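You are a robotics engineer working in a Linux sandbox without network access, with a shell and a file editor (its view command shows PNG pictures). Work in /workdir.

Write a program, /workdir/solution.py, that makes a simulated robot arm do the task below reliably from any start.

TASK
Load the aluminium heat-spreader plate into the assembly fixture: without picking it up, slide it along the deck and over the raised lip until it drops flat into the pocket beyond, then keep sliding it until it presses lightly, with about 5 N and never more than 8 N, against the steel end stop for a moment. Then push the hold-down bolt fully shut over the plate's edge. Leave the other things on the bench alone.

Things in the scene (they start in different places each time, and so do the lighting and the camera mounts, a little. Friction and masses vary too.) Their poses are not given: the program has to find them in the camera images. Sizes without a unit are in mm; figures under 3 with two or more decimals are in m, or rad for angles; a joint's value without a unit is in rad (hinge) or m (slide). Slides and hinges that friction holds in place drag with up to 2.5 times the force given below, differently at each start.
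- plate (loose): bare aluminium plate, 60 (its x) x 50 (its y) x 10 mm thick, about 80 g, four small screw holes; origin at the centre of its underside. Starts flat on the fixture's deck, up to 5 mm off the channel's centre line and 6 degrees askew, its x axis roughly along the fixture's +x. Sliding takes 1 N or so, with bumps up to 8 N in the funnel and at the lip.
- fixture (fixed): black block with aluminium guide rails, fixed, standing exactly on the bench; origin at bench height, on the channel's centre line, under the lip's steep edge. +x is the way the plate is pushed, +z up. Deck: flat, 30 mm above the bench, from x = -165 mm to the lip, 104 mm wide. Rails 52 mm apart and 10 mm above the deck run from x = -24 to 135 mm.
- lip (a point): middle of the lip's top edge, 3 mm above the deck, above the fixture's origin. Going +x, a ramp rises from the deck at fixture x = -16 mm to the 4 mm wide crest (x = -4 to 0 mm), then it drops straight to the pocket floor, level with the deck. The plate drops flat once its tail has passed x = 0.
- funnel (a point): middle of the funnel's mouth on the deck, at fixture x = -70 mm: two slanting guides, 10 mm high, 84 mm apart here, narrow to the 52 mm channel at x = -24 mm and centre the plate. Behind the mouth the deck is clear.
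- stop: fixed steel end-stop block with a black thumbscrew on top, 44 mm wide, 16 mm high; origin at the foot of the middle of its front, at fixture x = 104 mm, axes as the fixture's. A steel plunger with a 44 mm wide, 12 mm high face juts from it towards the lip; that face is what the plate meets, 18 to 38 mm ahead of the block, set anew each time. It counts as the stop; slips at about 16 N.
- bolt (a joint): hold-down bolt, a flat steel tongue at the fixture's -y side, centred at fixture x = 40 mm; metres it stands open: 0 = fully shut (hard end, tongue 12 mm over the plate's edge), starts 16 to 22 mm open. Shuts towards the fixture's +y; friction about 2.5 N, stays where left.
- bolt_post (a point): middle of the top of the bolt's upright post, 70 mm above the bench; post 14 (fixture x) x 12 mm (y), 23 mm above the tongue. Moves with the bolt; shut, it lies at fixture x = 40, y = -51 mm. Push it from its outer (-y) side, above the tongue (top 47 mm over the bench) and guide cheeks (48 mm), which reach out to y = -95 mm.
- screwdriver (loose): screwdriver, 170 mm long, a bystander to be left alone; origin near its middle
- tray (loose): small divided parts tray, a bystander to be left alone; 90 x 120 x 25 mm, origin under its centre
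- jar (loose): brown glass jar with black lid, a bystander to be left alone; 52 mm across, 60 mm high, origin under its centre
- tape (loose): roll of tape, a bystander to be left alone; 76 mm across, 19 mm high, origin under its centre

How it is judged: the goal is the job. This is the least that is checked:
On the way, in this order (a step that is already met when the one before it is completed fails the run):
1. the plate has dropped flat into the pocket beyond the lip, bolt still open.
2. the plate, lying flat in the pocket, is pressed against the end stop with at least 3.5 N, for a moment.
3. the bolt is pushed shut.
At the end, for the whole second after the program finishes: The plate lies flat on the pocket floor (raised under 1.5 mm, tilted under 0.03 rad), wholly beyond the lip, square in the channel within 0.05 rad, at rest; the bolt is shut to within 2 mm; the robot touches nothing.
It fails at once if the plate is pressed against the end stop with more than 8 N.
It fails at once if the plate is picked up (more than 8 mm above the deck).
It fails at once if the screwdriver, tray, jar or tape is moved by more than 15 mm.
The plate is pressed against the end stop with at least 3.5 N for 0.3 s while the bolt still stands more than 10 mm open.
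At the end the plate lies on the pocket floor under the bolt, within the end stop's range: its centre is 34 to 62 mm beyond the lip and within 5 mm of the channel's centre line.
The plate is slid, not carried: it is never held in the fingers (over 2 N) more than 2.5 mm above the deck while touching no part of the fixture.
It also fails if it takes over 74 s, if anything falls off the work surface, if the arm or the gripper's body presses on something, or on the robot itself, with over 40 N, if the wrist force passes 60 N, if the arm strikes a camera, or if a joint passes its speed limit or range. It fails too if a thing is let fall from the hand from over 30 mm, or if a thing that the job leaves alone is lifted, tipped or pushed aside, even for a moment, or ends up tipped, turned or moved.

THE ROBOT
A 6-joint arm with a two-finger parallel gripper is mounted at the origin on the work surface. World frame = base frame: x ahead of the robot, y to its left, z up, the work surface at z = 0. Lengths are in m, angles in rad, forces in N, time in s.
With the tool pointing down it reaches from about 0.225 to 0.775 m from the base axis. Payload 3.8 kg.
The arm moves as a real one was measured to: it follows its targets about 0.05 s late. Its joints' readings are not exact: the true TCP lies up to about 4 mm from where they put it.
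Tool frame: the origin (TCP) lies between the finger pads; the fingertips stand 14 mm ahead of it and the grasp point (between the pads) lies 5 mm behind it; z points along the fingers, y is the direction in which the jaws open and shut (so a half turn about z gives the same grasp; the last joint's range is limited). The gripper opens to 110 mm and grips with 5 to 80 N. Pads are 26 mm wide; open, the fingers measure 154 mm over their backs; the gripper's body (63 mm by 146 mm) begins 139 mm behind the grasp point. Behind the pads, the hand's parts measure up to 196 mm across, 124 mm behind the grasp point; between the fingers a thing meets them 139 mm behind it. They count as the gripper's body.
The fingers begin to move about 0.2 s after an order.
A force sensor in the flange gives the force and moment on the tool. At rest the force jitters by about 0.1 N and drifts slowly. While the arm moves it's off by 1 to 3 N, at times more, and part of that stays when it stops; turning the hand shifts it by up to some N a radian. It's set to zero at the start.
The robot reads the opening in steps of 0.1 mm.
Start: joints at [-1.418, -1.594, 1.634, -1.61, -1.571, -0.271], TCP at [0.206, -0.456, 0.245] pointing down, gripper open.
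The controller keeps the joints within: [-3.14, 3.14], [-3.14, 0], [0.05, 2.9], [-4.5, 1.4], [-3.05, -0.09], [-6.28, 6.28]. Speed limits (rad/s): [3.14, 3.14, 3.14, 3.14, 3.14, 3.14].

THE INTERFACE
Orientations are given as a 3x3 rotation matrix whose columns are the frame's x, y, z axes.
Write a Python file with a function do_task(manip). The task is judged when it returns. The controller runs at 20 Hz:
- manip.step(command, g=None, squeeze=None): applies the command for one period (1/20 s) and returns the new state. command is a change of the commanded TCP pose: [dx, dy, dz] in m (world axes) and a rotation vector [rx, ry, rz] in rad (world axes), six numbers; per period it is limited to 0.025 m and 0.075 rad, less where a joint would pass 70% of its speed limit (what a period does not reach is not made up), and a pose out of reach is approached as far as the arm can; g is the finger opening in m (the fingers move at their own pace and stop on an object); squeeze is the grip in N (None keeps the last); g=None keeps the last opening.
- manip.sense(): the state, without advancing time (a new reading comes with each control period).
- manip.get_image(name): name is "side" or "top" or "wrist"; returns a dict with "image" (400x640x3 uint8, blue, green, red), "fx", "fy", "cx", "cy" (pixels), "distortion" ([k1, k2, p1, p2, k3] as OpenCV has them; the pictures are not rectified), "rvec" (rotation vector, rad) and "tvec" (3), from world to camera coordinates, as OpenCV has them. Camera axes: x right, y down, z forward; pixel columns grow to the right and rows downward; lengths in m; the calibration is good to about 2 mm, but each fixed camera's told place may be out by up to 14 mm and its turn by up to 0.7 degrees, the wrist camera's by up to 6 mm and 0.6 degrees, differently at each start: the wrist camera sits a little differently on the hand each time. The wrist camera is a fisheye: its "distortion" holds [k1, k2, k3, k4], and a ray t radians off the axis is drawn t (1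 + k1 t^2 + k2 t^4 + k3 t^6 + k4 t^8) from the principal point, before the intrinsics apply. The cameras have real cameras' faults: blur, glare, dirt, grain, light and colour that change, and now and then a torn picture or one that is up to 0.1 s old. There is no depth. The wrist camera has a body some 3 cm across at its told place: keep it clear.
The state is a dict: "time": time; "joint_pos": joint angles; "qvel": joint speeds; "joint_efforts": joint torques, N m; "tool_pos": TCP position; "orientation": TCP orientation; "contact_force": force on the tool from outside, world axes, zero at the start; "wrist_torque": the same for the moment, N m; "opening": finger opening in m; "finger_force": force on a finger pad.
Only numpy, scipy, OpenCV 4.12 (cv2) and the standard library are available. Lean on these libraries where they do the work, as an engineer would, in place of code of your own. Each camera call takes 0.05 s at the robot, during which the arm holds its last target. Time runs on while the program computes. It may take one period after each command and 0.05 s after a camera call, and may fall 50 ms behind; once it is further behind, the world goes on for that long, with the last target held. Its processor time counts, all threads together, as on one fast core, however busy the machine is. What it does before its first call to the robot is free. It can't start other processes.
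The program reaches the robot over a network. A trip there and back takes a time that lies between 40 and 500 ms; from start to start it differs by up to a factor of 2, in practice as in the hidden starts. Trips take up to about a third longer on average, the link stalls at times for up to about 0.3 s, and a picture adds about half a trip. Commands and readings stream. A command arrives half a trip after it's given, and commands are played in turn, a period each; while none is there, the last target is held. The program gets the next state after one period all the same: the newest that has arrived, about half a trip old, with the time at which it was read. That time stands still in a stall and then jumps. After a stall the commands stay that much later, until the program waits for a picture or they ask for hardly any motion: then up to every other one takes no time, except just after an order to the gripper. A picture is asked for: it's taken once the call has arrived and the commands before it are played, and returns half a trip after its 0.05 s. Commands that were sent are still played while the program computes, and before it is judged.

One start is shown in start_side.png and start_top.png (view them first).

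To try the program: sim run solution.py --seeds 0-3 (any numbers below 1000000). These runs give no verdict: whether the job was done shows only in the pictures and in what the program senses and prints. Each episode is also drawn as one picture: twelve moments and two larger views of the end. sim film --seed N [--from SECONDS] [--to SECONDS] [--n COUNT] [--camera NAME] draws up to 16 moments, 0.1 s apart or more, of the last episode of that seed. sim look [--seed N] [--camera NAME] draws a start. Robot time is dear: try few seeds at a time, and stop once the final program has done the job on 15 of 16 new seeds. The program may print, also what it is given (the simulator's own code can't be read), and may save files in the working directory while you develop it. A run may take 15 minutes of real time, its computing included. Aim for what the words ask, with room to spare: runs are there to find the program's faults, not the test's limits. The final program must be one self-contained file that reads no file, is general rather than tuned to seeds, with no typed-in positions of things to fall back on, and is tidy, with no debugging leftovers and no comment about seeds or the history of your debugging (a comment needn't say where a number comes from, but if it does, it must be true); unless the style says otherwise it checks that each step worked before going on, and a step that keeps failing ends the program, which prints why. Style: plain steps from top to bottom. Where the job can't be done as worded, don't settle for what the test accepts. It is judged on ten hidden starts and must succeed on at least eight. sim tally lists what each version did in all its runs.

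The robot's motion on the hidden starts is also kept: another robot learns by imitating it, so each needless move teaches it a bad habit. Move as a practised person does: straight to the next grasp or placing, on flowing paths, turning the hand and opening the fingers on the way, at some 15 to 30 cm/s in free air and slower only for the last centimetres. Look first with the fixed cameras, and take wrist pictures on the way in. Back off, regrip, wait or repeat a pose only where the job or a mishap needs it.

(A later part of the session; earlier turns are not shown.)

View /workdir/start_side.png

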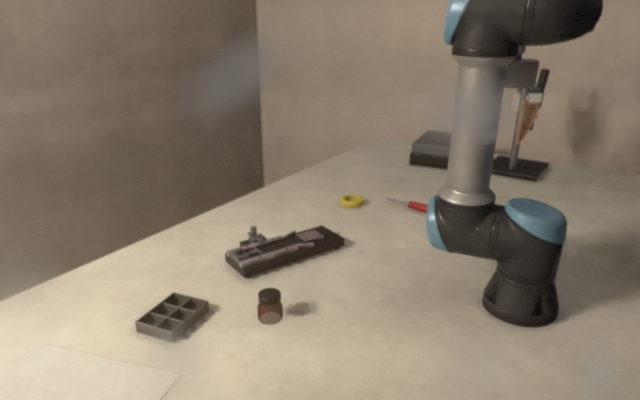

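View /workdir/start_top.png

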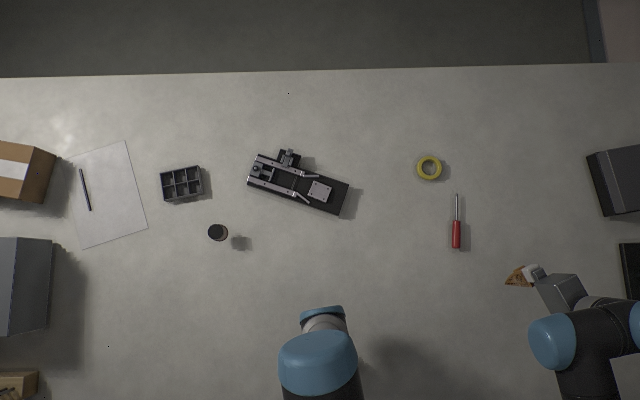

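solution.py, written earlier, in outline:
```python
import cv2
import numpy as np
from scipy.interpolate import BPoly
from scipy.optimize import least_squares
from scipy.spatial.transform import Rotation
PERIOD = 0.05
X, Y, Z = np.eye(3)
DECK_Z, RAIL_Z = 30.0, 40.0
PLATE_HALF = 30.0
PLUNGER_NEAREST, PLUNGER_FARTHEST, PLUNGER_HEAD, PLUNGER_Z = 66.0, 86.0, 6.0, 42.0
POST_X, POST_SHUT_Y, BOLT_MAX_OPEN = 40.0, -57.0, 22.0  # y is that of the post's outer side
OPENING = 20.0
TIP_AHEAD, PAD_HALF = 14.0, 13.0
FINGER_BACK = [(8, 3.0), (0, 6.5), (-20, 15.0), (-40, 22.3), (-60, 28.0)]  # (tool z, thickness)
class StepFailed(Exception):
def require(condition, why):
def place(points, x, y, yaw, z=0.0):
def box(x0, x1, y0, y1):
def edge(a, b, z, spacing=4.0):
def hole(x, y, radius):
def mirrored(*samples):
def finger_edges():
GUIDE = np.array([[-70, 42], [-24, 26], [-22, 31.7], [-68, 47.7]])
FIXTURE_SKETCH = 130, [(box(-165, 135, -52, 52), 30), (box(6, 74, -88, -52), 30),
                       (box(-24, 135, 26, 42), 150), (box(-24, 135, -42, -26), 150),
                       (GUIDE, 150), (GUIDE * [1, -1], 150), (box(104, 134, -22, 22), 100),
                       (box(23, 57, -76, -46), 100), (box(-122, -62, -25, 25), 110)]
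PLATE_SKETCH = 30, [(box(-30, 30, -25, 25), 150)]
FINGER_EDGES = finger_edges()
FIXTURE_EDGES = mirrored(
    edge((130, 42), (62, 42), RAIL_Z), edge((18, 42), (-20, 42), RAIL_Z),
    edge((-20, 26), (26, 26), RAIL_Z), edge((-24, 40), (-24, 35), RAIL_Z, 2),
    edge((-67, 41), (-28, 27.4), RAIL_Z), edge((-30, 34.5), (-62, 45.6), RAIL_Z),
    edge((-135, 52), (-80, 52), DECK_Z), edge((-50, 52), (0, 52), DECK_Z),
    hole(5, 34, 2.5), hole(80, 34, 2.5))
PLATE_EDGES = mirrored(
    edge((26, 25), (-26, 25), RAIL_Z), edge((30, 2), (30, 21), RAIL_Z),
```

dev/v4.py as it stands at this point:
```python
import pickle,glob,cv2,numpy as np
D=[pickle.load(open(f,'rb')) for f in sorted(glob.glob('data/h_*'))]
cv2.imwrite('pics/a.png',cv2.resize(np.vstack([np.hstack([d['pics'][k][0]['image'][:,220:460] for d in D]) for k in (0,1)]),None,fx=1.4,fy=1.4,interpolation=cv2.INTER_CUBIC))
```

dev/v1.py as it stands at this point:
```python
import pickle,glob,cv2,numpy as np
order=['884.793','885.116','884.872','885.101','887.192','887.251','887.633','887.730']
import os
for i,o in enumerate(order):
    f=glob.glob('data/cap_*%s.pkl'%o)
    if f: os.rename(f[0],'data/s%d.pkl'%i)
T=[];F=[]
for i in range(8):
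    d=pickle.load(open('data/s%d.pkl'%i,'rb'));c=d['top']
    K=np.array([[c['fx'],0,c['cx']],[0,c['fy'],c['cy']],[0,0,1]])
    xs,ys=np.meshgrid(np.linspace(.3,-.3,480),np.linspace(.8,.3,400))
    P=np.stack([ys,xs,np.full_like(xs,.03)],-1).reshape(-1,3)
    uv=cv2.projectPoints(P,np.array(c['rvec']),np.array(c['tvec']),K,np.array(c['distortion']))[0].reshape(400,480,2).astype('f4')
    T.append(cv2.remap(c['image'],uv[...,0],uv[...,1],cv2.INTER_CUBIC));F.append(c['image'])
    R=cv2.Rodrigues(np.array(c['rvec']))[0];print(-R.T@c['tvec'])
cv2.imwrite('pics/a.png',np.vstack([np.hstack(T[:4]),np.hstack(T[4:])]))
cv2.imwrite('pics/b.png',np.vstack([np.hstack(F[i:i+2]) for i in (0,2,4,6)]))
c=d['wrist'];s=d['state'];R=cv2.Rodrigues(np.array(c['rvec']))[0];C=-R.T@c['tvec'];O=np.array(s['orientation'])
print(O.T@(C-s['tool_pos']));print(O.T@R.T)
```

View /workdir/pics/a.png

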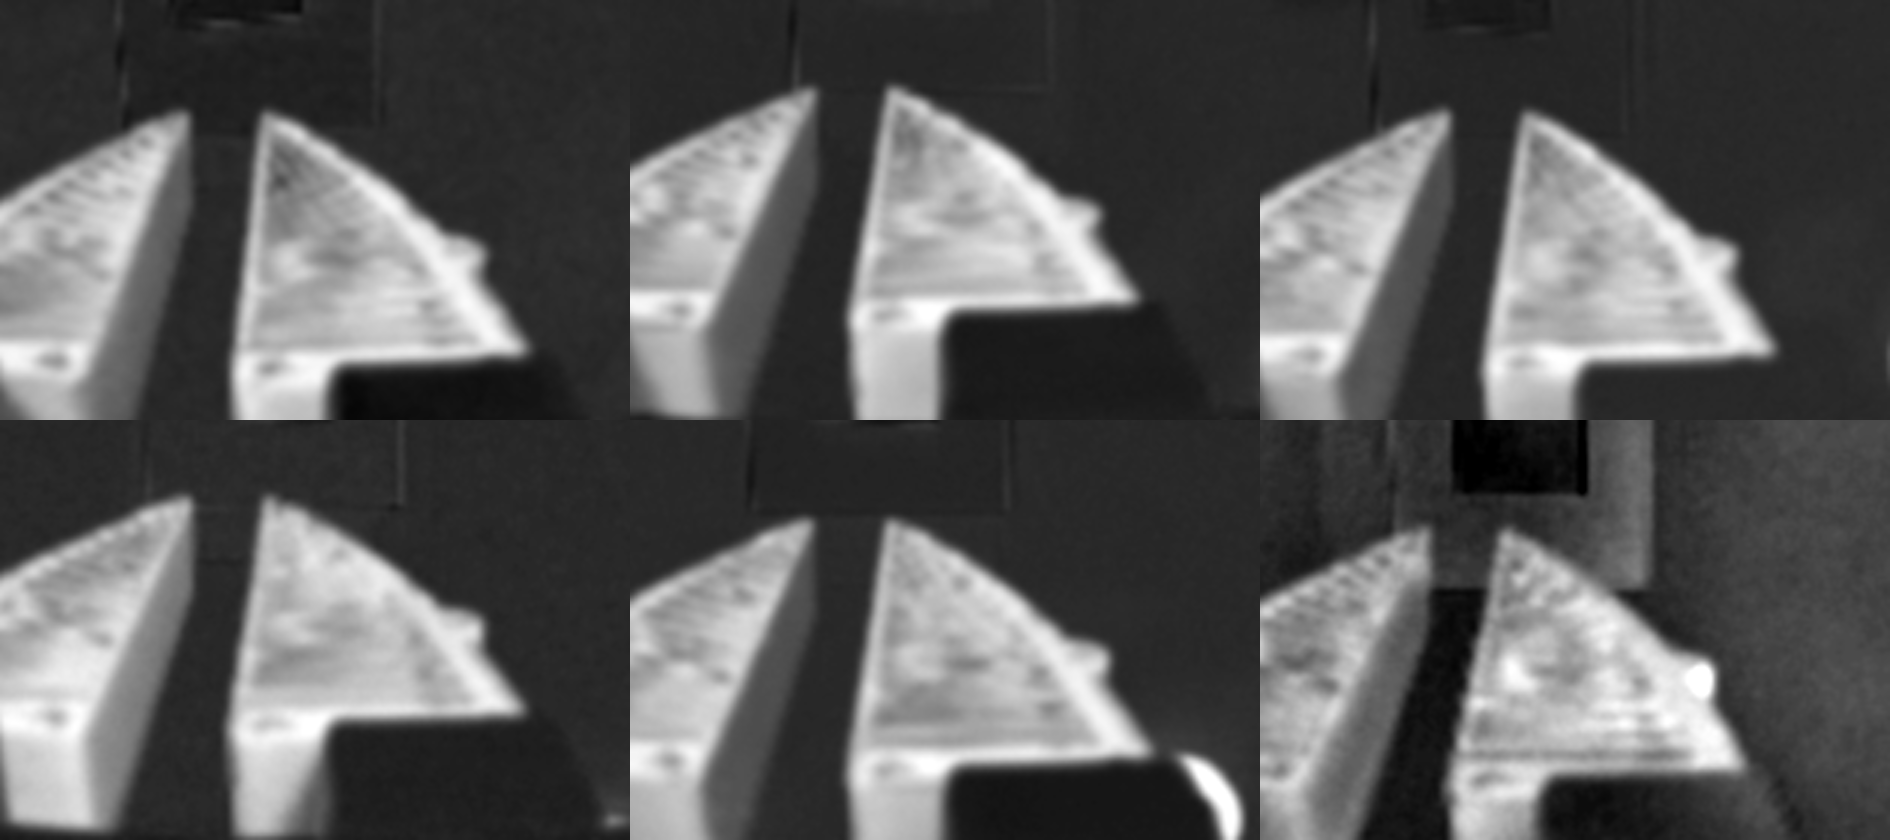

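```bash
cd /workdir; cat >> solution.py <<'E'


# ---------------------------------------------------------------- seeing

class Picture:
    """One camera picture with its calibration."""

    def __init__(self, manip, camera):
        shot = manip.get_image(camera)
        self.project = cv2.fisheye.projectPoints if camera == "wrist" else cv2.projectPoints
        self.matrix = np.array([[shot["fx"], 0, shot["cx"]], [0, shot["fy"], shot["cy"]], [0, 0, 1]])
        self.distortion = np.array(shot["distortion"], float)
        self.rotation = Rotation.from_rotvec(shot["rvec"]).as_matrix()
        self.position = -1000 * self.rotation.T @ shot["tvec"]
        image = cv2.GaussianBlur(shot["image"].astype(np.float32), (0, 0), 0.7)
        blue, red = image[..., 0], image[..., 2]
        self.grey = cv2.cvtColor(image, cv2.COLOR_BGR2GRAY)
        self.orange = red - blue * np.median(red[::4, ::4] / (blue[::4, ::4] + 1e-3))

    def pixels(self, points, mount):
        """Where world points are drawn if the camera is out by mount (shift, rotation vector)."""
        rays = (points.reshape(-1, 3) - self.position) @ self.rotation.T - mount[:3]
        rays = rays @ cv2.Rodrigues(mount[3:])[0]
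        pixels = self.project(rays[None], np.zeros(3), np.zeros(3), self.matrix, self.distortion)[0]
        return pixels.reshape(*points.shape[:-1], 2)


def sample(image, pixels):
    pixels = pixels.astype(np.float32)
    return cv2.remap(image, pixels[..., 0], pixels[..., 1], cv2.INTER_CUBIC, borderMode=cv2.BORDER_REPLICATE)


def band_pass(image):
    image = image.astype(np.float32)
    return cv2.GaussianBlur(image, (0, 0), 0.8) - cv2.GaussianBlur(image, (0, 0), 5)


def match(picture, mount, sketch, frame, xs, ys, yaws):
    """The best (correlation, x, y, yaw) of a sketch on a square grid of poses in frame."""
    background, shapes = sketch
    cell = xs[1] - xs[0]
    half = int(max(np.linalg.norm(outline, axis=1).max() for outline, _ in shapes) / cell) + 3
    grid_x, grid_y = np.meshgrid(*[v[0] + cell * np.arange(-half, len(v) + half) for v in (xs, ys)])
    grid = place(np.dstack([grid_x, grid_y, np.full_like(grid_x, RAIL_Z)]), *frame)
    view = band_pass(sample(picture.grey, picture.pixels(grid, mount)))
    found = []
    for yaw in yaws:
        template = np.full((2 * half + 1, 2 * half + 1), background, np.uint8)
        for outline, grey in shapes:
            corners = place(np.pad(outline, ((0, 0), (0, 1))), 0, 0, yaw)[:, :2] / cell + half
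            cv2.fillPoly(template, [np.int32(np.round(16 * corners))], grey, cv2.LINE_AA, shift=4)
        _, score, _, (i, j) = cv2.minMaxLoc(cv2.matchTemplate(view, band_pass(template), cv2.TM_CCOEFF_NORMED))
        found.append((score, xs[i], ys[j], yaw))
    return max(found)


def find_edges(image, at, bright, along, reach):
    """For each edge sample drawn at these pixels: the image's edge nearby, its normal, a weight."""
    normal = (along - at)[:, ::-1] * [1, -1]
    normal *= (np.sign(np.sum(normal * (bright - at), axis=1)) / np.linalg.norm(normal, axis=1))[:, None]
    offsets = np.arange(-reach, reach + 0.01, 0.125)
    line = at[:, None] + offsets[:, None] * normal[:, None]
    slope = sample(image, line + 0.75 * normal[:, None]) - sample(image, line - 0.75 * normal[:, None])
    best, strength = slope.argmax(axis=1), slope.max(axis=1)
    inside = np.all((at > 3) & (at < np.array(image.shape[::-1]) - 4), axis=1)
    require(inside.any(), "what I looked for is outside the wrist picture")
    weight = np.clip(strength / max(np.percentile(strength[inside], 40), 1.0), 0, 1)
    weight *= inside & (best > 0) & (best < len(offsets) - 1)
    return line[np.arange(len(at)), best], normal, weight, inside


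# What the wrist pictures settle, as one vector: the camera's mounting error, the fixture's
# (x, y, yaw, z) in the world as the arm reads it, and the plate's (x, y, yaw) on the fixture.
MOUNT, FIXTURE, PLATE = slice(0, 6), slice(6, 10), slice(10, 13)
SPREAD = np.array([2, 2, 1, 0.004, 0.004, 0.004, 30, 30, 0.2, 1.5, 10, 10, 0.2])


class WristView(Picture):
    """A wrist picture, to which the edges of fingers, fixture and plate are fitted."""

    def __init__(self, arm, scene):
        super().__init__(arm.manip, "wrist")
        state = arm.manip.sense()
        self.tool = 1000 * np.array(state["tool_pos"]), np.array(state["orientation"])
        self.scene = scene.copy()
        self.guess = np.r_[np.zeros(6), scene[6:]]

    def draw(self, part, points, scene):
        if part == "fingers":
            points = points @ self.tool[1].T + self.tool[0]
        else:
            points = place(place(points, *scene[PLATE]) if part == "plate" else points, *scene[FIXTURE])
        return self.pixels(points, scene[MOUNT])

    def fit(self, parts, reaches):
        """Refine the scene, searching ever nearer; gives the share of each part's edges that agree."""
        for reach in reaches:
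            seen = {}
            for part, edges in parts.items():
                point, bright, along = edges.transpose(1, 0, 2)
                drawn = self.draw(part, np.array([point, point + bright, point + along]), self.scene)
                seen[part] = find_edges(self.orange if part == "fingers" else self.grey, *drawn, reach)

            def miss(part, scene):
                pixels, normal = seen[part][:2]
                return np.sum((self.draw(part, parts[part][:, 0], scene) - pixels) * normal, axis=1)

            def residuals(scene):
                misses = [miss(part, scene) * seen[part][2] for part in parts]
                return np.concatenate(misses + [(scene - self.guess) / SPREAD])

            self.scene = least_squares(residuals, self.scene, x_scale=SPREAD, loss="soft_l1",
                                       f_scale=max(1.0, reach / 8), ftol=1e-3).x
        return {part: np.sum((np.abs(miss(part, self.scene)) < 1.2) & (weight > 0.2)) / inside.sum()
                for part, (_, _, weight, inside) in seen.items()}


def find_fixture(arm):
    """The fixture's rough pose from the top camera."""
    picture = Picture(arm.manip, "top")
    grid = np.zeros(6), FIXTURE_SKETCH, (0, 0, 0)
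    _, x, y, yaw = match(picture, *grid, np.arange(300.0, 800, 4), np.arange(-400.0, 400, 4),
                         np.radians(np.arange(-180, 180, 6)))
    near = np.arange(-12.0, 13, 3)
    score, x, y, yaw = match(picture, *grid, x + near, y + near, yaw + np.radians(np.arange(-4, 5)))
    print("top", score)
    require(score > 0.45, "the top camera does not show the fixture")
    return np.r_[np.zeros(6), x, y, yaw, 0, np.zeros(3)]


def find_plate(arm, scene):
    """From above the deck: the scene with the fixture and the plate placed exactly."""
    view = WristView(arm, scene)
    view.fit({"fingers": FINGER_EDGES}, (16, 6))
    near = np.arange(-39.0, 40, 3)
    s1, x, y, yaw = match(view, view.scene[MOUNT], FIXTURE_SKETCH, scene[FIXTURE], near, near,
                         np.radians([-3, -1.5, 0, 1.5, 3]))
    view.scene[FIXTURE] = *place([x, y, 0], *scene[FIXTURE])[:2], scene[FIXTURE][2] + yaw, 0
    view.fit({"fingers": FINGER_EDGES, "fixture": FIXTURE_EDGES}, (4,))
    s2, *pose = match(view, view.scene[MOUNT], PLATE_SKETCH, view.scene[FIXTURE], np.arange(-135, -60, 1.5),
                     np.arange(-9, 10, 1.5), np.radians([-6, -3, 0, 3, 6]))
    view.scene[PLATE] = view.guess[PLATE] = pose
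    agree = view.fit({"fingers": FINGER_EDGES, "fixture": FIXTURE_EDGES, "plate": PLATE_EDGES}, (3, 2))
    print("hover", s1, s2, agree, view.scene)
    require(min(agree.values()) > 0.5, "the wrist camera does not show the plate on the deck")
    return view


def find_gap(arm, scene):
    """With the plate in the channel: the scene, and how far the plate's nose is from the plunger."""
    front = arm.measured()[0] + PAD_HALF
    view = WristView(arm, np.r_[scene[:PLATE.start], front + PLATE_HALF, 0, 0])
    agree = view.fit({"fingers": FINGER_EDGES, "fixture": FIXTURE_EDGES[FIXTURE_EDGES[:, 0, 0] > front - 8],
                      "plate": PLATE_EDGES[PLATE_EDGES[:, 0, 0] > -25]}, (6, 3, 2))
    xs = np.arange(PLUNGER_NEAREST - 2, PLUNGER_FARTHEST + 2, 0.1)
    ys = np.r_[-19:-10, 11:20]
    back = np.stack(np.broadcast_arrays(xs[:, None] + PLUNGER_HEAD, ys, PLUNGER_Z), axis=-1)
    before, behind = [sample(view.grey, view.draw("fixture", back + d * X, view.scene)) for d in (-0.7, 0.7)]
    face = xs[np.median(before - behind, axis=1).argmax()]
    print("pocket", agree, view.scene, "front", front, "tail", view.scene[PLATE][0] - 30, "face", face)
    return view.scene, face - view.scene[PLATE][0] - PLATE_HALF


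# ---------------------------------------------------------------- moving

class Arm:
    """Moves the fingertips' midpoint in the fixture's frame, with the hand pointing down."""

    def __init__(self, manip):
        self.manip = manip
        self.state = manip.sense()
        self.target = 1000 * np.array(self.state["tool_pos"]) - TIP_AHEAD * Z
        axis = np.array(self.state["orientation"])[:, 0]
        self.yaw = np.arctan2(axis[1], axis[0])
        self.frame = np.zeros(4)
        self.opening = None

    def local(self, point):
        x, y, yaw, z = self.frame
        return place(point - [x, y, z], 0, 0, -yaw)

    def commanded(self):
        return self.local(self.target)

    def measured(self):
        return self.local(1000 * np.array(self.state["tool_pos"]) - TIP_AHEAD * Z)

    def force(self):
        """The force with which the hand pushes."""
        return -place(self.state["contact_force"], 0, 0, -self.frame[2])

    def step(self, shift=np.zeros(3), turn=0.0):
        shift = place(shift, 0, 0, self.frame[2])
        self.state = self.manip.step(np.r_[shift / 1000, 0, 0, turn], g=self.opening)
        self.target = self.target + shift
        self.yaw += turn

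    def hold(self, seconds):
        """Keep still; gives the mean force."""
        forces = []
        for _ in range(round(seconds / PERIOD)):
            self.step()
            forces.append(self.force())
        return np.mean(forces, axis=0)

    def move(self, points, speed, turn=0.0, ramp=0.3, end_speed=0.0, max_force=20.0):
        """Follow the Bezier curve from here through the control points, speeding up and slowing smoothly."""
        curve = BPoly(np.array([self.commanded(), *points], float)[:, None], [0, 1])(np.linspace(0, 1, 200))
        arc = np.r_[0, np.cumsum(np.linalg.norm(np.diff(curve, axis=0), axis=1))]
        duration = max(arc[-1] / speed, abs(turn) / 1.3) + ramp
        times = np.arange(PERIOD / 2, duration, PERIOD)
        rise, fall = [np.sin(np.pi / 2 * np.minimum(t / ramp, 1)) ** 2 for t in (times, duration - times)]
        shares = rise * (fall + (1 - fall) * end_speed / speed)
        shares /= shares.sum()
        start_force = self.force()
        for share, done in zip(shares, np.cumsum(shares)):
            point = [np.interp(done * arc[-1], arc, axis) for axis in curve.T]
            self.step(point - self.commanded(), turn * share)
            require(np.linalg.norm(self.force() - start_force) < max_force, "the hand ran into something")

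    def turn_to_face(self, point):
        """The turn that puts the camera ahead of the fingers at point, with least work for the last joint."""
        there = place(point, *self.frame)
        swing = np.arctan2(there[1], there[0]) - np.arctan2(self.target[1], self.target[0])
        return swing + (self.frame[2] - self.yaw - swing) % (2 * np.pi) - np.pi

E
cp solution.py dev/base.py
cat > dev/rec.py <<'E'

import pickle as _pk, time as _tm
np.set_printoptions(precision=3,suppress=True,linewidth=200)
class _Rec:
    def __init__(s,m): s.m=m;s.log=[];s.pics=[]
    def sense(s): return s.m.sense()
    def step(s,c,g=None,squeeze=None):
        st=s.m.step(c,g=g,squeeze=squeeze);s.log.append((np.array(c),st));return st
    def get_image(s,n):
        i=s.m.get_image(n);s.pics.append((n,i,s.m.sense(),len(s.log)));return i
_do=do_task
_arms=[]
_init=Arm.__init__
def _ini(self,m): _init(self,m);_arms.append(self)
Arm.__init__=_ini
def do_task(manip):
    r=_Rec(manip)
    try: _do(r)
    finally:
        tag='%d'%(r.pics[0][1]['tvec'][2]*1e6%1e5)
        print('tag',tag)
        _pk.dump(dict(log=r.log,pics=r.pics,frame=_arms[0].frame),open('/workdir/data/r_%s.pkl'%tag,'wb'))
E
cat > dev/exp1.py <<'E'
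def creep(arm,d,v,thr,maxd):
    b=arm.hold(.3)
    for i in range(int(maxd/v/PERIOD)):
        arm.step(d*v*PERIOD)
        if (arm.force()-b)@d>thr: break
    print('contact',arm.state['time'],arm.measured(),arm.commanded(),arm.force()-b)
    p=arm.measured();arm.hold(.3);print(' after',arm.measured(),arm.hold(.3)-b);return p
def do_task(manip):
    arm=Arm(manip);scene=find_fixture(arm);arm.frame=scene[FIXTURE];arm.opening=OPENING/1000
    h=[-140,0,156]
    arm.move([h],250,turn=arm.turn_to_face(h),ramp=.5);arm.hold(.15)
    v=find_plate(arm,scene);scene=v.scene;arm.frame=scene[FIXTURE].copy()
    x=scene[PLATE][0]-30-13-8
    arm.move([[x,0,80],[x,0,37]],150,turn=arm.turn_to_face(h))
    p=creep(arm,-Z,4,3,14)
    z=p[2]+6
    arm.move([[x,0,z]],30);arm.move([[-13-2,0,z]],40);arm.hold(.2)
    scene,gap=find_gap(arm,scene);print('gap',gap)
    creep(arm,X,1.5,2.5,gap+3)
    Picture(manip,'wrist')
    q=arm.commanded()
    arm.move([q-3*X],20)
    arm.move([[q[0]-3,0,100],[40,-105,110],[40,-105,z+23]],120);arm.hold(.1)
    Picture(manip,'wrist')
    creep(arm,Y,6,12,45)
    Picture(manip,'wrist')
    q=arm.commanded()
    arm.move([q-12*Y,q-12*Y+40*Z],100);arm.hold(.2);Picture(manip,'wrist')
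E
cat dev/base.py dev/exp1.py dev/rec.py > dev/t.py; sim run dev/t.py --seeds 0-1
```

```text
seed 0: ran (39.43 s, 0.18 s of it while the program computed)
  peaks (forces smoothed over 0.04 s; joint_speed as a share of its limit): {'wrist_N': 17.36, 'joint_speed': 0.26}
  printed:
    top 0.7243290543556213
    hover 0.6828182935714722 0.7173684239387512 {'fingers': np.float64(0.7794117647058824), 'fixture': np.float64(0.9859154929577465), 'plate': np.float64(1.0)} [  0.157  -0.549   0.548   0.004   0.002   0.009 540.681  11.885   1.184   1.316 -84.234   4.239   0.043]
    contact 6.7917 [-135.242   -0.059   27.713] [-135.234   -0.      27.2  ] [-0.073 -0.939 -3.044]
     after [-135.242   -0.128   27.498] [-0.253 -2.43  -6.209]
    pocket {'fingers': np.float64(0.7794117647058824), 'fixture': np.float64(0.9285714285714286), 'plate': np.float64(0.8055555555555556)} [  0.372  -0.056   0.325   0.008   0.002   0.009 540.858  12.247   1.183   2.044  25.867   1.076  -0.007] front -2.0035000882944303 tail -4.133342632667404 face 77.19999999999925
    gap 21.333342632666657
    contact 26.7333 [ 6.835 -0.04  33.69 ] [ 7.35  -0.    33.713] [ 2.833  0.375 -0.599]
     after [ 6.926 -0.04  33.691] [ 3.296  0.373 -0.66 ]
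    contact 36.2417 [ 39.907 -71.746  57.72 ] [ 40.    -68.4    56.713] [-0.149 12.959 -1.912]
     after [ 39.83  -70.967  58.216] [-0.526 17.392 -2.284]
    tag 17901
seed 1: ran (39.72 s, 0.17 s of it while the program computed)
  peaks (forces smoothed over 0.04 s; joint_speed as a share of its limit): {'wrist_N': 15.35, 'joint_speed': 0.27}
  printed:
    top 0.754010021686554
    hover 0.7108397483825684 0.7243211269378662 {'fingers': np.float64(0.7941176470588235), 'fixture': np.float64(1.0), 'plate': np.float64(1.0)} [  3.369   0.731   0.209   0.009   0.012   0.004 530.401 102.456   1.933   0.105 -91.794  -0.793  -0.016]
    contact 7.1833 [-142.843   -0.055   28.717] [-142.794   -0.      28.   ] [-0.373 -1.007 -3.209]
     after [-142.877   -0.137   28.439] [-1.25  -2.451 -7.393]
    pocket {'fingers': np.float64(0.8235294117647058), 'fixture': np.float64(0.9821428571428571), 'plate': np.float64(0.8055555555555556)} [  4.991   0.139   0.425   0.007   0.004   0.002 529.737 101.894   1.935   1.007  26.743   1.401  -0.004] front -1.9835891811573294 tail -3.2573989390945854 face 76.49999999999929
    gap 19.757398939093875
    contact 26.8417 [ 5.888 -0.    34.78 ] [ 6.525  0.    34.717] [2.541 0.07  0.159]
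     after [ 6.004  0.005 34.801] [3.115 0.236 0.341]
    contact 36.4083 [ 39.942 -71.217  58.659] [ 40.    -68.7    57.717] [-0.299 13.011 -1.242]
     after [ 39.918 -70.777  58.959] [-0.258 15.757 -1.294]
    tag 32779
seed 0 drawn, picture: /workdir/pics/film_17_0.png
seed 1 drawn, picture: /workdir/pics/film_17_1.png
2 run
```

```bash
cd /workdir; cat > dev/plot.py <<'E'
import pickle,sys,cv2,numpy as np
sys.path.insert(0,'.')
from solution import place
def load(tag):
    d=pickle.load(open('data/r_%s.pkl'%tag,'rb'));x,y,a,z=d['frame']
    t=np.array([s['time'] for c,s in d['log']]);p=place(np.array([s['tool_pos'] for c,s in d['log']])*1e3-[x,y,z+14],0,0,-a)
    f=-place([s['contact_force'] for c,s in d['log']],0,0,-a);c=place([c[:3]*1e3 for c,s in d['log']],0,0,-a)
    return d,t,p,f,c
if __name__=='__main__':
  rows=[]
  for tag in sys.argv[1:]:
    d,t,p,f,c=load(tag);im=np.full((420,1800,3),255,'u1');sx=1780/t[-1]
    for g in range(-10,17,2): cv2.line(im,(0,260-g*15),(1800,260-g*15),(220,)*3);cv2.putText(im,str(g),(0,260-g*15),0,.4,(0,0,0))
    for g in range(0,int(t[-1])+1): cv2.line(im,(int(g*sx),0),(int(g*sx),420),(230,)*3);cv2.putText(im,str(g),(int(g*sx),415),0,.4,(0,0,0))
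    for k,col in enumerate([(0,0,255),(0,160,0),(255,0,0)]): cv2.polylines(im,[np.int32(np.c_[t*sx,260-f[:,k]*15])],0,col,1,16)
    cv2.polylines(im,[np.int32(np.c_[t*sx,410-np.linalg.norm(c,axis=1)*20*.6])],0,(0,0,0),1,16)
    rows.append(im)
  cv2.imwrite('pics/a.png',np.vstack(rows))
  R=[]
  for tag in sys.argv[1:]:
    d=load(tag)[0];I=[p[1]['image'][:300,180:500] for p in d['pics'] if p[0]=='wrist'];R.append(np.hstack([(i*(230/np.percentile(i,99))).clip(0,255).astype('u1') for i in I]))
  w=max(r.shape[1] for r in R);cv2.imwrite('pics/b.png',np.vstack([np.pad(r,((0,0),(0,w-r.shape[1]),(0,0))) for r in R]))
E
python3 dev/plot.py 17901 32779
```

View /workdir/pics/a.png

View /workdir/pics/b.png

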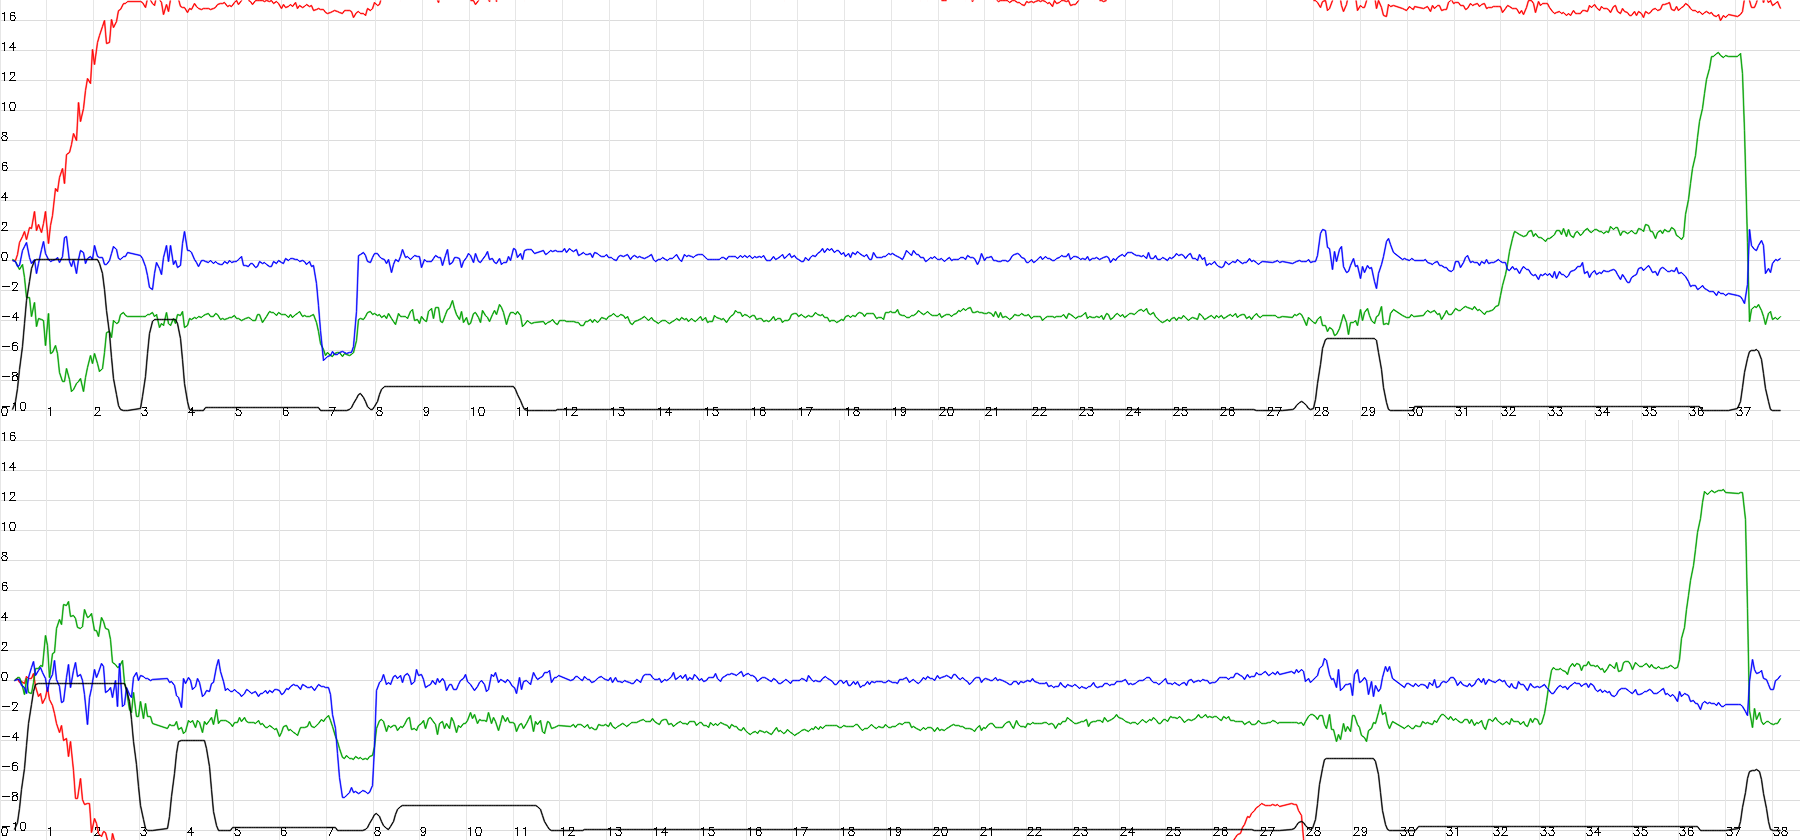

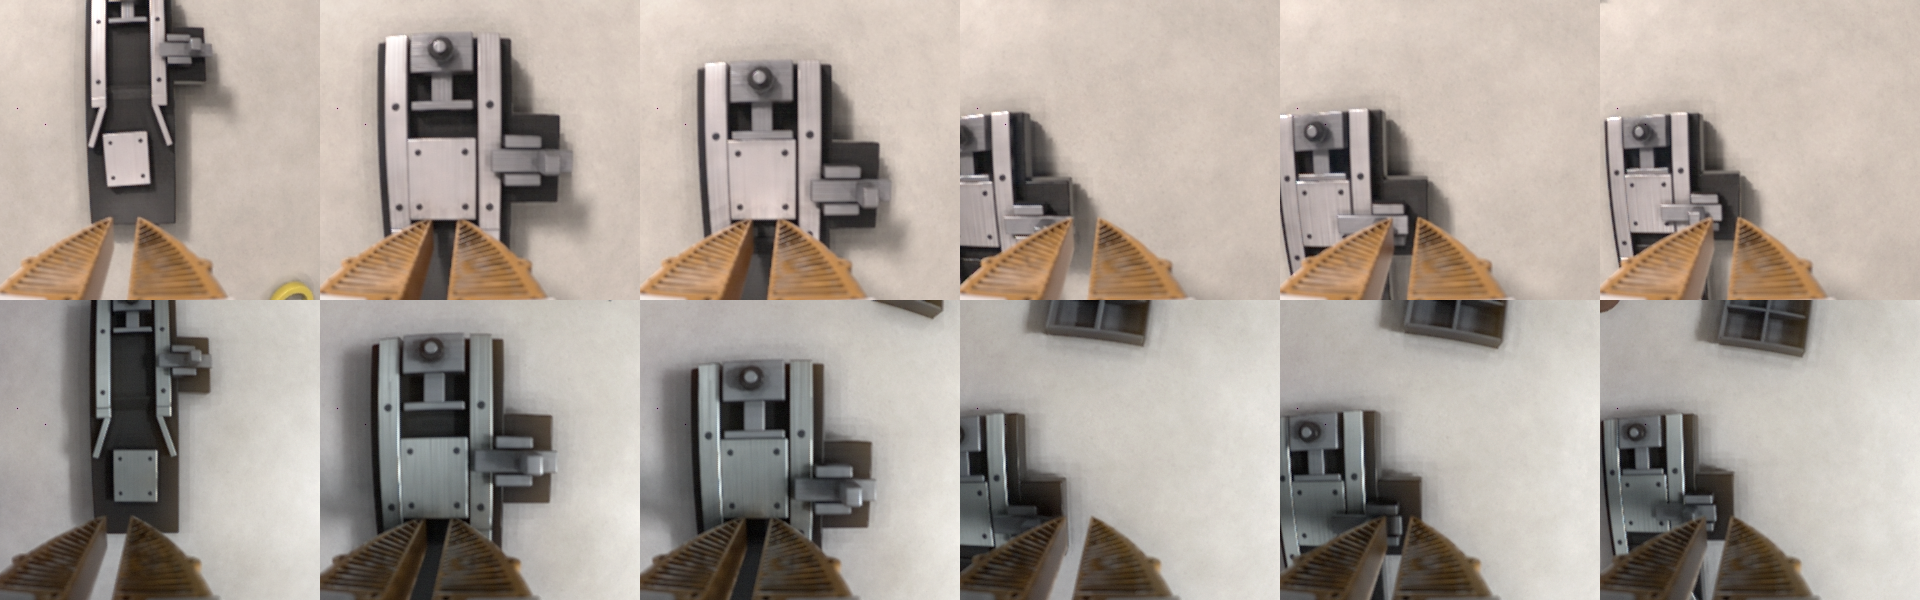

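```bash
cd /workdir; cat > dev/n1.py <<'E'
import sys;sys.path.insert(0,'dev')
from plot import *
np.set_printoptions(precision=2,suppress=True,linewidth=200)
for tag in sys.argv[1:]:
    d,t,p,f,c=load(tag);C=np.cumsum(c,0);i0=np.searchsorted(t,20);
    j=d['pics'][2][3]+3;C+=p[j]-C[j];b=f[j]
    print(tag);print('push fx',(f[(t>7.9)&(t<12.5),0]-b[0])); print('creep fx',(f[(t>12.5)&(t<25.5),0]-b[0])[::5])
    for i in np.where((t>26.1)&(t<27.6))[0]: print(round(t[i],2),C[i],p[i],f[i]-b)
    for i in np.where((t>31.8)&(t<37))[0][::4]: print(round(t[i],2),C[i],p[i],f[i]-b,d['log'][i][1]['opening'],d['log'][i][1]['finger_force'])
    print(np.unique(np.round(np.diff(t),2),return_counts=True))
E
python3 dev/n1.py 17901 32779
```

```text
17901
push fx [-1.01 -0.62 -0.83 -0.75 -0.22 -0.34  0.07 -0.26  0.28  0.84  0.6  -0.36 -0.47  0.    0.7   0.17 -0.31 -0.29 -0.18  0.14  0.59  0.51  0.46  0.63 -0.21  0.74 -0.16 -0.12 -0.59  0.03  0.03  0.23  0.17
  0.05  0.65  0.34  0.13  0.02 -0.15  0.58 -0.09  0.04 -0.41 -0.49 -0.76 -0.47 -0.19  0.34  0.34 -0.28 -0.56  0.14 -0.01 -0.52  0.57 -0.27  0.08  0.74  0.02 -0.02  0.02 -0.27 -0.04  0.02 -0.02 -0.44
 -0.23  0.22  0.05  0.2   0.15  0.23 -0.06  0.   -0.02  0.07  0.12  0.13  0.19  0.37  0.23  0.23  0.06 -0.03  0.1  -0.2  -0.16 -0.07 -0.13]
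creep fx [-0.33 -0.33 -0.18  0.15 -0.23 -0.15 -0.26 -0.13 -0.07 -0.04 -0.02  0.11  0.41 -0.1  -0.1  -0.12 -0.1  -0.15 -0.03 -0.22  0.34  0.29  0.08 -0.03  0.19 -0.05  0.28  0.05 -0.06 -0.44 -0.25 -0.07 -0.34
 -0.26 -0.36 -0.58 -0.63 -0.75 -0.64 -0.56 -0.69 -0.46 -0.31 -0.18 -0.53 -0.16  0.06 -0.29  0.12 -0.12 -0.22  0.12]
26.13 [ 6.43 -0.01 33.72] [ 6.24  0.   33.71] [ 0.01  0.31 -0.75]
26.18 [ 6.51 -0.01 33.72] [ 6.31  0.01 33.69] [ 0.16  0.38 -0.93]
26.23 [ 6.58 -0.01 33.72] [ 6.38 -0.   33.7 ] [ 0.51  0.49 -0.84]
26.28 [ 6.66 -0.01 33.72] [ 6.42 -0.01 33.7 ] [ 0.48  0.36 -0.7 ]
26.33 [ 6.73 -0.01 33.72] [ 6.48 -0.02 33.72] [ 0.81  0.55 -0.77]
26.38 [ 6.81 -0.01 33.72] [ 6.52 -0.03 33.71] [ 1.32  0.3  -0.57]
26.43 [ 6.88 -0.01 33.72] [ 6.55 -0.03 33.7 ] [ 1.4   0.43 -0.71]
26.48 [ 6.96 -0.01 33.72] [ 6.61 -0.03 33.7 ] [ 1.63  0.44 -0.82]
26.53 [ 7.03 -0.01 33.72] [ 6.66 -0.04 33.71] [ 1.8   0.45 -0.8 ]
26.58 [ 7.11 -0.01 33.72] [ 6.7  -0.05 33.71] [ 2.14  0.18 -0.76]
26.63 [ 7.18 -0.01 33.72] [ 6.75 -0.04 33.69] [ 2.24  0.31 -0.53]
26.68 [ 7.26 -0.01 33.72] [ 6.8  -0.04 33.69] [ 2.53  0.17 -0.69]
26.73 [ 7.33 -0.01 33.72] [ 6.83 -0.04 33.69] [ 2.89  0.34 -0.68]
26.78 [ 7.33 -0.01 33.72] [ 6.88 -0.05 33.69] [ 3.26  0.55 -0.79]
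26.83 [ 7.33 -0.01 33.72] [ 6.93 -0.05 33.7 ] [ 3.27  0.34 -0.91]
26.88 [ 7.33 -0.01 33.72] [ 6.93 -0.04 33.69] [ 3.43  0.29 -0.79]
26.92 [ 7.33 -0.01 33.72] [ 6.93 -0.04 33.69] [ 3.38  0.41 -0.74]
26.92 [ 7.33 -0.01 33.72] [ 6.93 -0.04 33.69] [ 3.38  0.41 -0.74]
26.92 [ 7.33 -0.01 33.72] [ 6.93 -0.04 33.69] [ 3.38  0.41 -0.74]
26.92 [ 7.33 -0.01 33.72] [ 6.93 -0.04 33.69] [ 3.38  0.41 -0.74]
27.13 [ 7.33 -0.01 33.72] [ 6.92 -0.04 33.67] [ 3.44  0.4  -0.79]
27.18 [ 7.33 -0.01 33.72] [ 6.92 -0.05 33.69] [ 3.37  0.43 -0.74]
27.23 [ 7.33 -0.01 33.72] [ 6.92 -0.03 33.68] [ 3.3   0.25 -0.68]
27.28 [ 7.33 -0.01 33.72] [ 6.93 -0.04 33.68] [ 3.35  0.25 -0.78]
27.33 [ 7.33 -0.01 33.72] [ 6.92 -0.05 33.69] [ 3.29  0.31 -0.73]
27.55 [ 7.31 -0.01 33.72] [ 6.92 -0.05 33.69] [ 3.39  0.28 -0.82]
31.84 [ 39.98 -94.81  56.72] [ 39.99 -96.4   56.71] [-0.89  0.79 -0.76] 0.02002 0.0
32.04 [ 39.98 -93.61  56.72] [ 39.98 -95.32  56.77] [-1.27  2.38 -0.79] 0.02002 0.6207106355577707
32.24 [ 39.98 -92.41  56.72] [ 39.95 -94.61  57.06] [-1.04  5.53 -1.07] 0.019889999999999998 2.2089807596057653
32.44 [ 39.98 -91.21  56.72] [ 39.94 -93.55  57.15] [-1.18  5.75 -1.24] 0.019889999999999998 2.358584222383797
32.64 [ 39.98 -90.01  56.72] [ 39.95 -92.36  57.16] [-0.46  6.05 -1.58] 0.019889999999999998 2.3611821234226227
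32.84 [ 39.98 -88.81  56.72] [ 39.95 -91.17  57.17] [-0.8   5.58 -1.58] 0.019889999999999998 2.3638017755001783
33.04 [ 39.98 -87.61  56.72] [ 39.95 -89.96  57.17] [-0.94  5.56 -1.51] 0.019889999999999998 2.366483607329428
33.24 [ 39.98 -86.41  56.72] [ 39.95 -88.75  57.14] [-1.21  6.07 -1.42] 0.019889999999999998 2.369187385775149
33.44 [ 39.98 -85.21  56.72] [ 39.95 -87.55  57.15] [-1.33  6.12 -1.67] 0.019889999999999998 2.3718214267864823
33.64 [ 39.98 -84.01  56.72] [ 39.96 -86.37  57.17] [-1.38  6.03 -1.08] 0.019889999999999998 2.374468194320798
33.84 [ 39.98 -82.81  56.72] [ 39.97 -85.17  57.19] [-1.23  6.24 -1.38] 0.019889999999999998 2.377186892554164
34.04 [ 39.98 -81.61  56.72] [ 39.98 -83.96  57.17] [-0.94  6.17 -1.58] 0.019889999999999998 2.3799050599336624
34.24 [ 39.98 -80.41  56.72] [ 39.95 -82.75  57.15] [-1.03  5.98 -1.41] 0.019889999999999998 2.3826401168480515
34.44 [ 39.98 -79.21  56.72] [ 39.97 -81.56  57.16] [-0.85  6.26 -1.34] 0.019889999999999998 2.385450303554535
34.64 [ 39.98 -78.01  56.72] [ 39.97 -80.37  57.17] [-1.24  6.04 -1.77] 0.019889999999999998 2.3881930438801646
34.84 [ 39.98 -76.81  56.72] [ 39.98 -79.16  57.17] [-1.24  5.87 -1.67] 0.019889999999999998 2.3909648275002837
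35.04 [ 39.98 -75.61  56.72] [ 39.97 -77.96  57.17] [-1.6   6.   -1.32] 0.019889999999999998 2.3937415005639195
35.24 [ 39.98 -74.41  56.72] [ 39.99 -76.76  57.17] [-1.08  6.04 -1.47] 0.019889999999999998 2.3966119531542063
35.44 [ 39.98 -73.21  56.72] [ 39.98 -75.58  57.18] [-0.75  5.87 -1.1 ] 0.019889999999999998 2.3994019255042076
35.64 [ 39.98 -72.01  56.72] [ 39.99 -74.36  57.17] [-1.09  6.27 -1.3 ] 0.019889999999999998 2.402241644449532
35.84 [ 39.98 -70.81  56.72] [ 39.98 -73.17  57.17] [-0.97  5.45 -1.48] 0.019889999999999998 2.405043519102037
36.04 [ 39.98 -69.61  56.72] [ 39.95 -72.36  57.38] [-1.    9.19 -2.39] 0.019889999999999998 3.9622884057462215
36.24 [ 39.98 -68.41  56.72] [ 39.91 -71.75  57.72] [-1.19 13.33 -2.49] 0.019889999999999998 5.771091710776091
36.44 [ 39.98 -68.41  56.72] [ 39.85 -71.14  58.07] [-1.34 16.87 -2.7 ] 0.01976 7.6231406070292
36.64 [ 39.98 -68.41  56.72] [ 39.84 -70.98  58.23] [-1.43 17.93 -2.71] 0.01976 8.001529835164547
36.84 [ 39.98 -68.41  56.72] [ 39.84 -70.98  58.23] [-1.43 17.69 -2.84] 0.01976 8.00103172659874
(array([0.  , 0.01, 0.03, 0.05, 0.19, 0.21, 0.22, 0.27]), array([  5,   1,   1, 723,   3,   1,   2,   1]))
32779
push fx [-2.47 -2.19 -1.95 -1.28 -1.22 -0.98 -1.77 -1.38 -0.82 -0.96 -1.15 -0.91 -0.79 -0.75 -0.99 -0.49 -0.48 -1.03 -0.4   0.16 -0.62 -0.61 -0.01  0.31 -0.24 -0.33 -0.48 -0.91 -0.59 -0.48 -0.29 -0.23 -0.79
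 -1.16 -0.44 -0.05 -0.41 -0.08 -0.11 -0.28 -0.44 -0.26  0.13  0.27  0.14 -0.33  0.06  0.06 -0.03 -0.12 -0.48 -0.19 -0.49 -0.56 -0.1   0.12 -0.04 -0.85 -0.99  0.   -0.25 -0.17 -0.32 -0.45 -0.26 -0.46
 -0.41 -0.35 -1.07 -0.42 -0.14 -0.22  0.3  -0.62 -0.46 -0.14 -0.48 -0.8  -0.52 -0.41 -0.04  0.02 -0.05 -0.13 -0.05  0.   -0.04 -0.14]
creep fx [-0.14 -0.26 -0.12 -0.32 -0.31 -0.41 -0.42 -0.83 -0.75 -0.46 -0.5  -0.46 -0.3  -0.39 -0.53 -0.5  -0.44 -0.5  -0.29 -0.46 -0.62 -0.76 -0.88 -0.36 -0.52 -0.27  0.16  0.09  0.45  0.23  0.16 -0.06  0.03
  0.11  0.17  0.19  0.03 -0.18 -0.12  0.02 -0.33 -0.26 -0.62 -0.45 -0.71 -0.5  -0.57 -0.42 -0.43 -0.63 -0.44 -0.56]
26.14 [ 5.46 -0.   34.72] [ 5.21 -0.   34.73] [-0.18  0.33 -0.02]
26.19 [ 5.53 -0.   34.72] [ 5.29 -0.01 34.73] [-0.49  0.24 -0.07]
26.24 [ 5.61 -0.   34.72] [ 5.35 -0.   34.72] [-0.22  0.56 -0.03]
26.29 [ 5.68 -0.   34.72] [ 5.41 -0.01 34.74] [-0.02  0.43 -0.08]
26.34 [ 5.76 -0.   34.72] [ 5.45  0.01 34.73] [ 0.07  0.54 -0.16]
26.39 [ 5.83 -0.   34.72] [ 5.49 -0.   34.75] [ 0.42  0.26 -0.03]
26.44 [ 5.91 -0.   34.72] [ 5.54  0.01 34.73] [ 0.7   0.27 -0.02]
26.49 [ 5.98 -0.   34.72] [ 5.58  0.01 34.74] [0.92 0.23 0.19]
26.54 [ 6.06 -0.   34.72] [ 5.63  0.   34.75] [1.1  0.23 0.22]
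26.59 [ 6.13 -0.   34.72] [ 5.67  0.01 34.76] [1.2  0.19 0.11]
26.64 [ 6.21 -0.   34.72] [ 5.71  0.01 34.75] [1.6  0.22 0.03]
26.69 [ 6.28 -0.   34.72] [ 5.76  0.01 34.76] [ 1.77 -0.   -0.19]
26.74 [ 6.36 -0.   34.72] [ 5.8   0.01 34.77] [2.27 0.16 0.16]
26.79 [ 6.43 -0.   34.72] [ 5.84  0.01 34.77] [ 2.26  0.19 -0.04]
26.84 [ 6.51 -0.   34.72] [ 5.89 -0.   34.78] [2.47 0.   0.02]
26.89 [ 6.51 -0.   34.72] [ 5.92  0.01 34.79] [2.73 0.   0.04]
26.94 [ 6.51 -0.   34.72] [ 5.97  0.   34.79] [2.89 0.04 0.29]
26.99 [ 6.51 -0.   34.72] [ 6.   0.  34.8] [2.95 0.25 0.17]
27.04 [ 6.51 -0.   34.72] [ 6.  -0.  34.8] [3.15 0.1  0.17]
27.09 [ 6.51 -0.   34.72] [ 6.   0.  34.8] [3.09 0.09 0.31]
27.14 [ 6.51 -0.   34.72] [ 6.    0.01 34.8 ] [3.06 0.07 0.32]
27.19 [ 6.51 -0.   34.72] [ 6.    0.01 34.8 ] [3.04 0.16 0.11]
27.24 [ 6.51 -0.   34.72] [ 5.99  0.   34.8 ] [3.03 0.15 0.18]
27.29 [ 6.51 -0.   34.72] [ 6.    0.01 34.79] [3.1  0.28 0.31]
27.34 [ 6.51 -0.   34.72] [ 6.    0.   34.79] [3.05 0.24 0.12]
27.39 [ 6.51 -0.   34.72] [ 6.    0.01 34.8 ] [3.1  0.05 0.31]
27.44 [ 6.51 -0.   34.72] [ 6.  -0.  34.8] [2.97 0.11 0.17]
31.81 [ 39.98 -96.3   57.72] [ 40.01 -97.21  57.72] [-1.32 -0.14 -0.1 ] 0.02002 0.0
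32.01 [ 39.98 -95.1   57.72] [ 39.99 -96.    57.72] [-1.32  0.23 -0.33] 0.02002 0.0
32.21 [ 39.98 -93.9   57.72] [ 39.99 -94.81  57.71] [-1.19  0.03 -0.33] 0.02002 0.0
32.41 [ 39.98 -92.7   57.72] [ 39.99 -93.6   57.71] [-1.56  0.4  -0.46] 0.02002 0.0
32.61 [ 39.98 -91.5   57.72] [ 40.   -92.41  57.72] [-1.12  0.03 -0.5 ] 0.02002 0.0
32.81 [ 39.98 -90.3   57.72] [ 40.02 -91.2   57.72] [-1.36  0.43 -0.48] 0.02002 0.0
33.01 [ 39.98 -89.1   57.72] [ 40.   -90.    57.72] [-1.32 -0.01 -0.74] 0.02002 0.0
33.21 [ 39.98 -87.9   57.72] [ 40.01 -89.05  57.86] [-1.12  2.48 -0.86] 0.02002 1.094230825547129
33.41 [ 39.98 -86.7   57.72] [ 39.97 -88.08  58.  ] [-0.94  3.68 -0.68] 0.02002 1.6314658569172025
33.61 [ 39.98 -85.5   57.72] [ 39.99 -86.88  58.  ] [-1.37  3.35 -0.83] 0.02002 1.6355344536714256
33.81 [ 39.98 -84.3   57.72] [ 40.   -85.69  58.01] [-1.25  4.04 -0.43] 0.02002 1.6391707677394152
34.01 [ 39.98 -83.1   57.72] [ 39.99 -84.49  58.01] [-0.76  3.96 -0.45] 0.02002 1.6426908527500927
34.21 [ 39.98 -81.9   57.72] [ 40.   -83.29  57.99] [-1.11  3.9  -0.83] 0.02002 1.6462847124785185
34.41 [ 39.98 -80.7   57.72] [ 40.   -82.09  58.01] [-1.41  3.5  -0.9 ] 0.02002 1.650031094904989
34.61 [ 39.98 -79.5   57.72] [ 39.99 -80.89  58.01] [-1.16  3.76 -1.29] 0.02002 1.6536760283634067
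34.81 [ 39.98 -78.3   57.72] [ 40.   -79.7   58.01] [-1.2   4.12 -0.8 ] 0.02002 1.65739820105955
35.01 [ 39.98 -77.1   57.72] [ 40.02 -78.49  58.01] [-0.86  3.69 -1.15] 0.02002 1.6611249558627605
35.21 [ 39.98 -75.9   57.72] [ 40.01 -77.29  58.01] [-1.54  3.88 -1.1 ] 0.02002 1.6648753266781569
35.41 [ 39.98 -74.7   57.72] [ 40.02 -76.09  58.01] [-1.43  4.01 -0.91] 0.02002 1.668644577730447
35.61 [ 39.98 -73.5   57.72] [ 40.02 -74.89  57.99] [-1.22  3.74 -0.91] 0.02002 1.6725082648918033
35.81 [ 39.98 -72.3   57.72] [ 40.04 -73.7   58.01] [-1.57  3.95 -1.33] 0.02002 1.6763922991231084
36.01 [ 39.98 -71.1   57.72] [ 40.02 -72.51  58.01] [-1.67  4.31 -0.96] 0.02002 2.038059001788497
36.21 [ 39.98 -69.9   57.72] [ 39.98 -71.84  58.31] [-1.38  8.63 -1.23] 0.019889999999999998 3.856383031234145
36.41 [ 39.98 -68.7   57.72] [ 39.94 -71.22  58.66] [-1.39 12.82 -1.81] 0.019889999999999998 5.767985014244914
36.61 [ 39.98 -68.7   57.72] [ 39.92 -70.77  58.96] [-1.5  15.31 -1.79] 0.01976 7.00652651488781
36.81 [ 39.98 -68.7   57.72] [ 39.93 -70.78  58.95] [-1.36 15.52 -1.9 ] 0.01976 6.999381836503744
(array([0.05, 0.26, 0.32]), array([730,   4,   1]))
```

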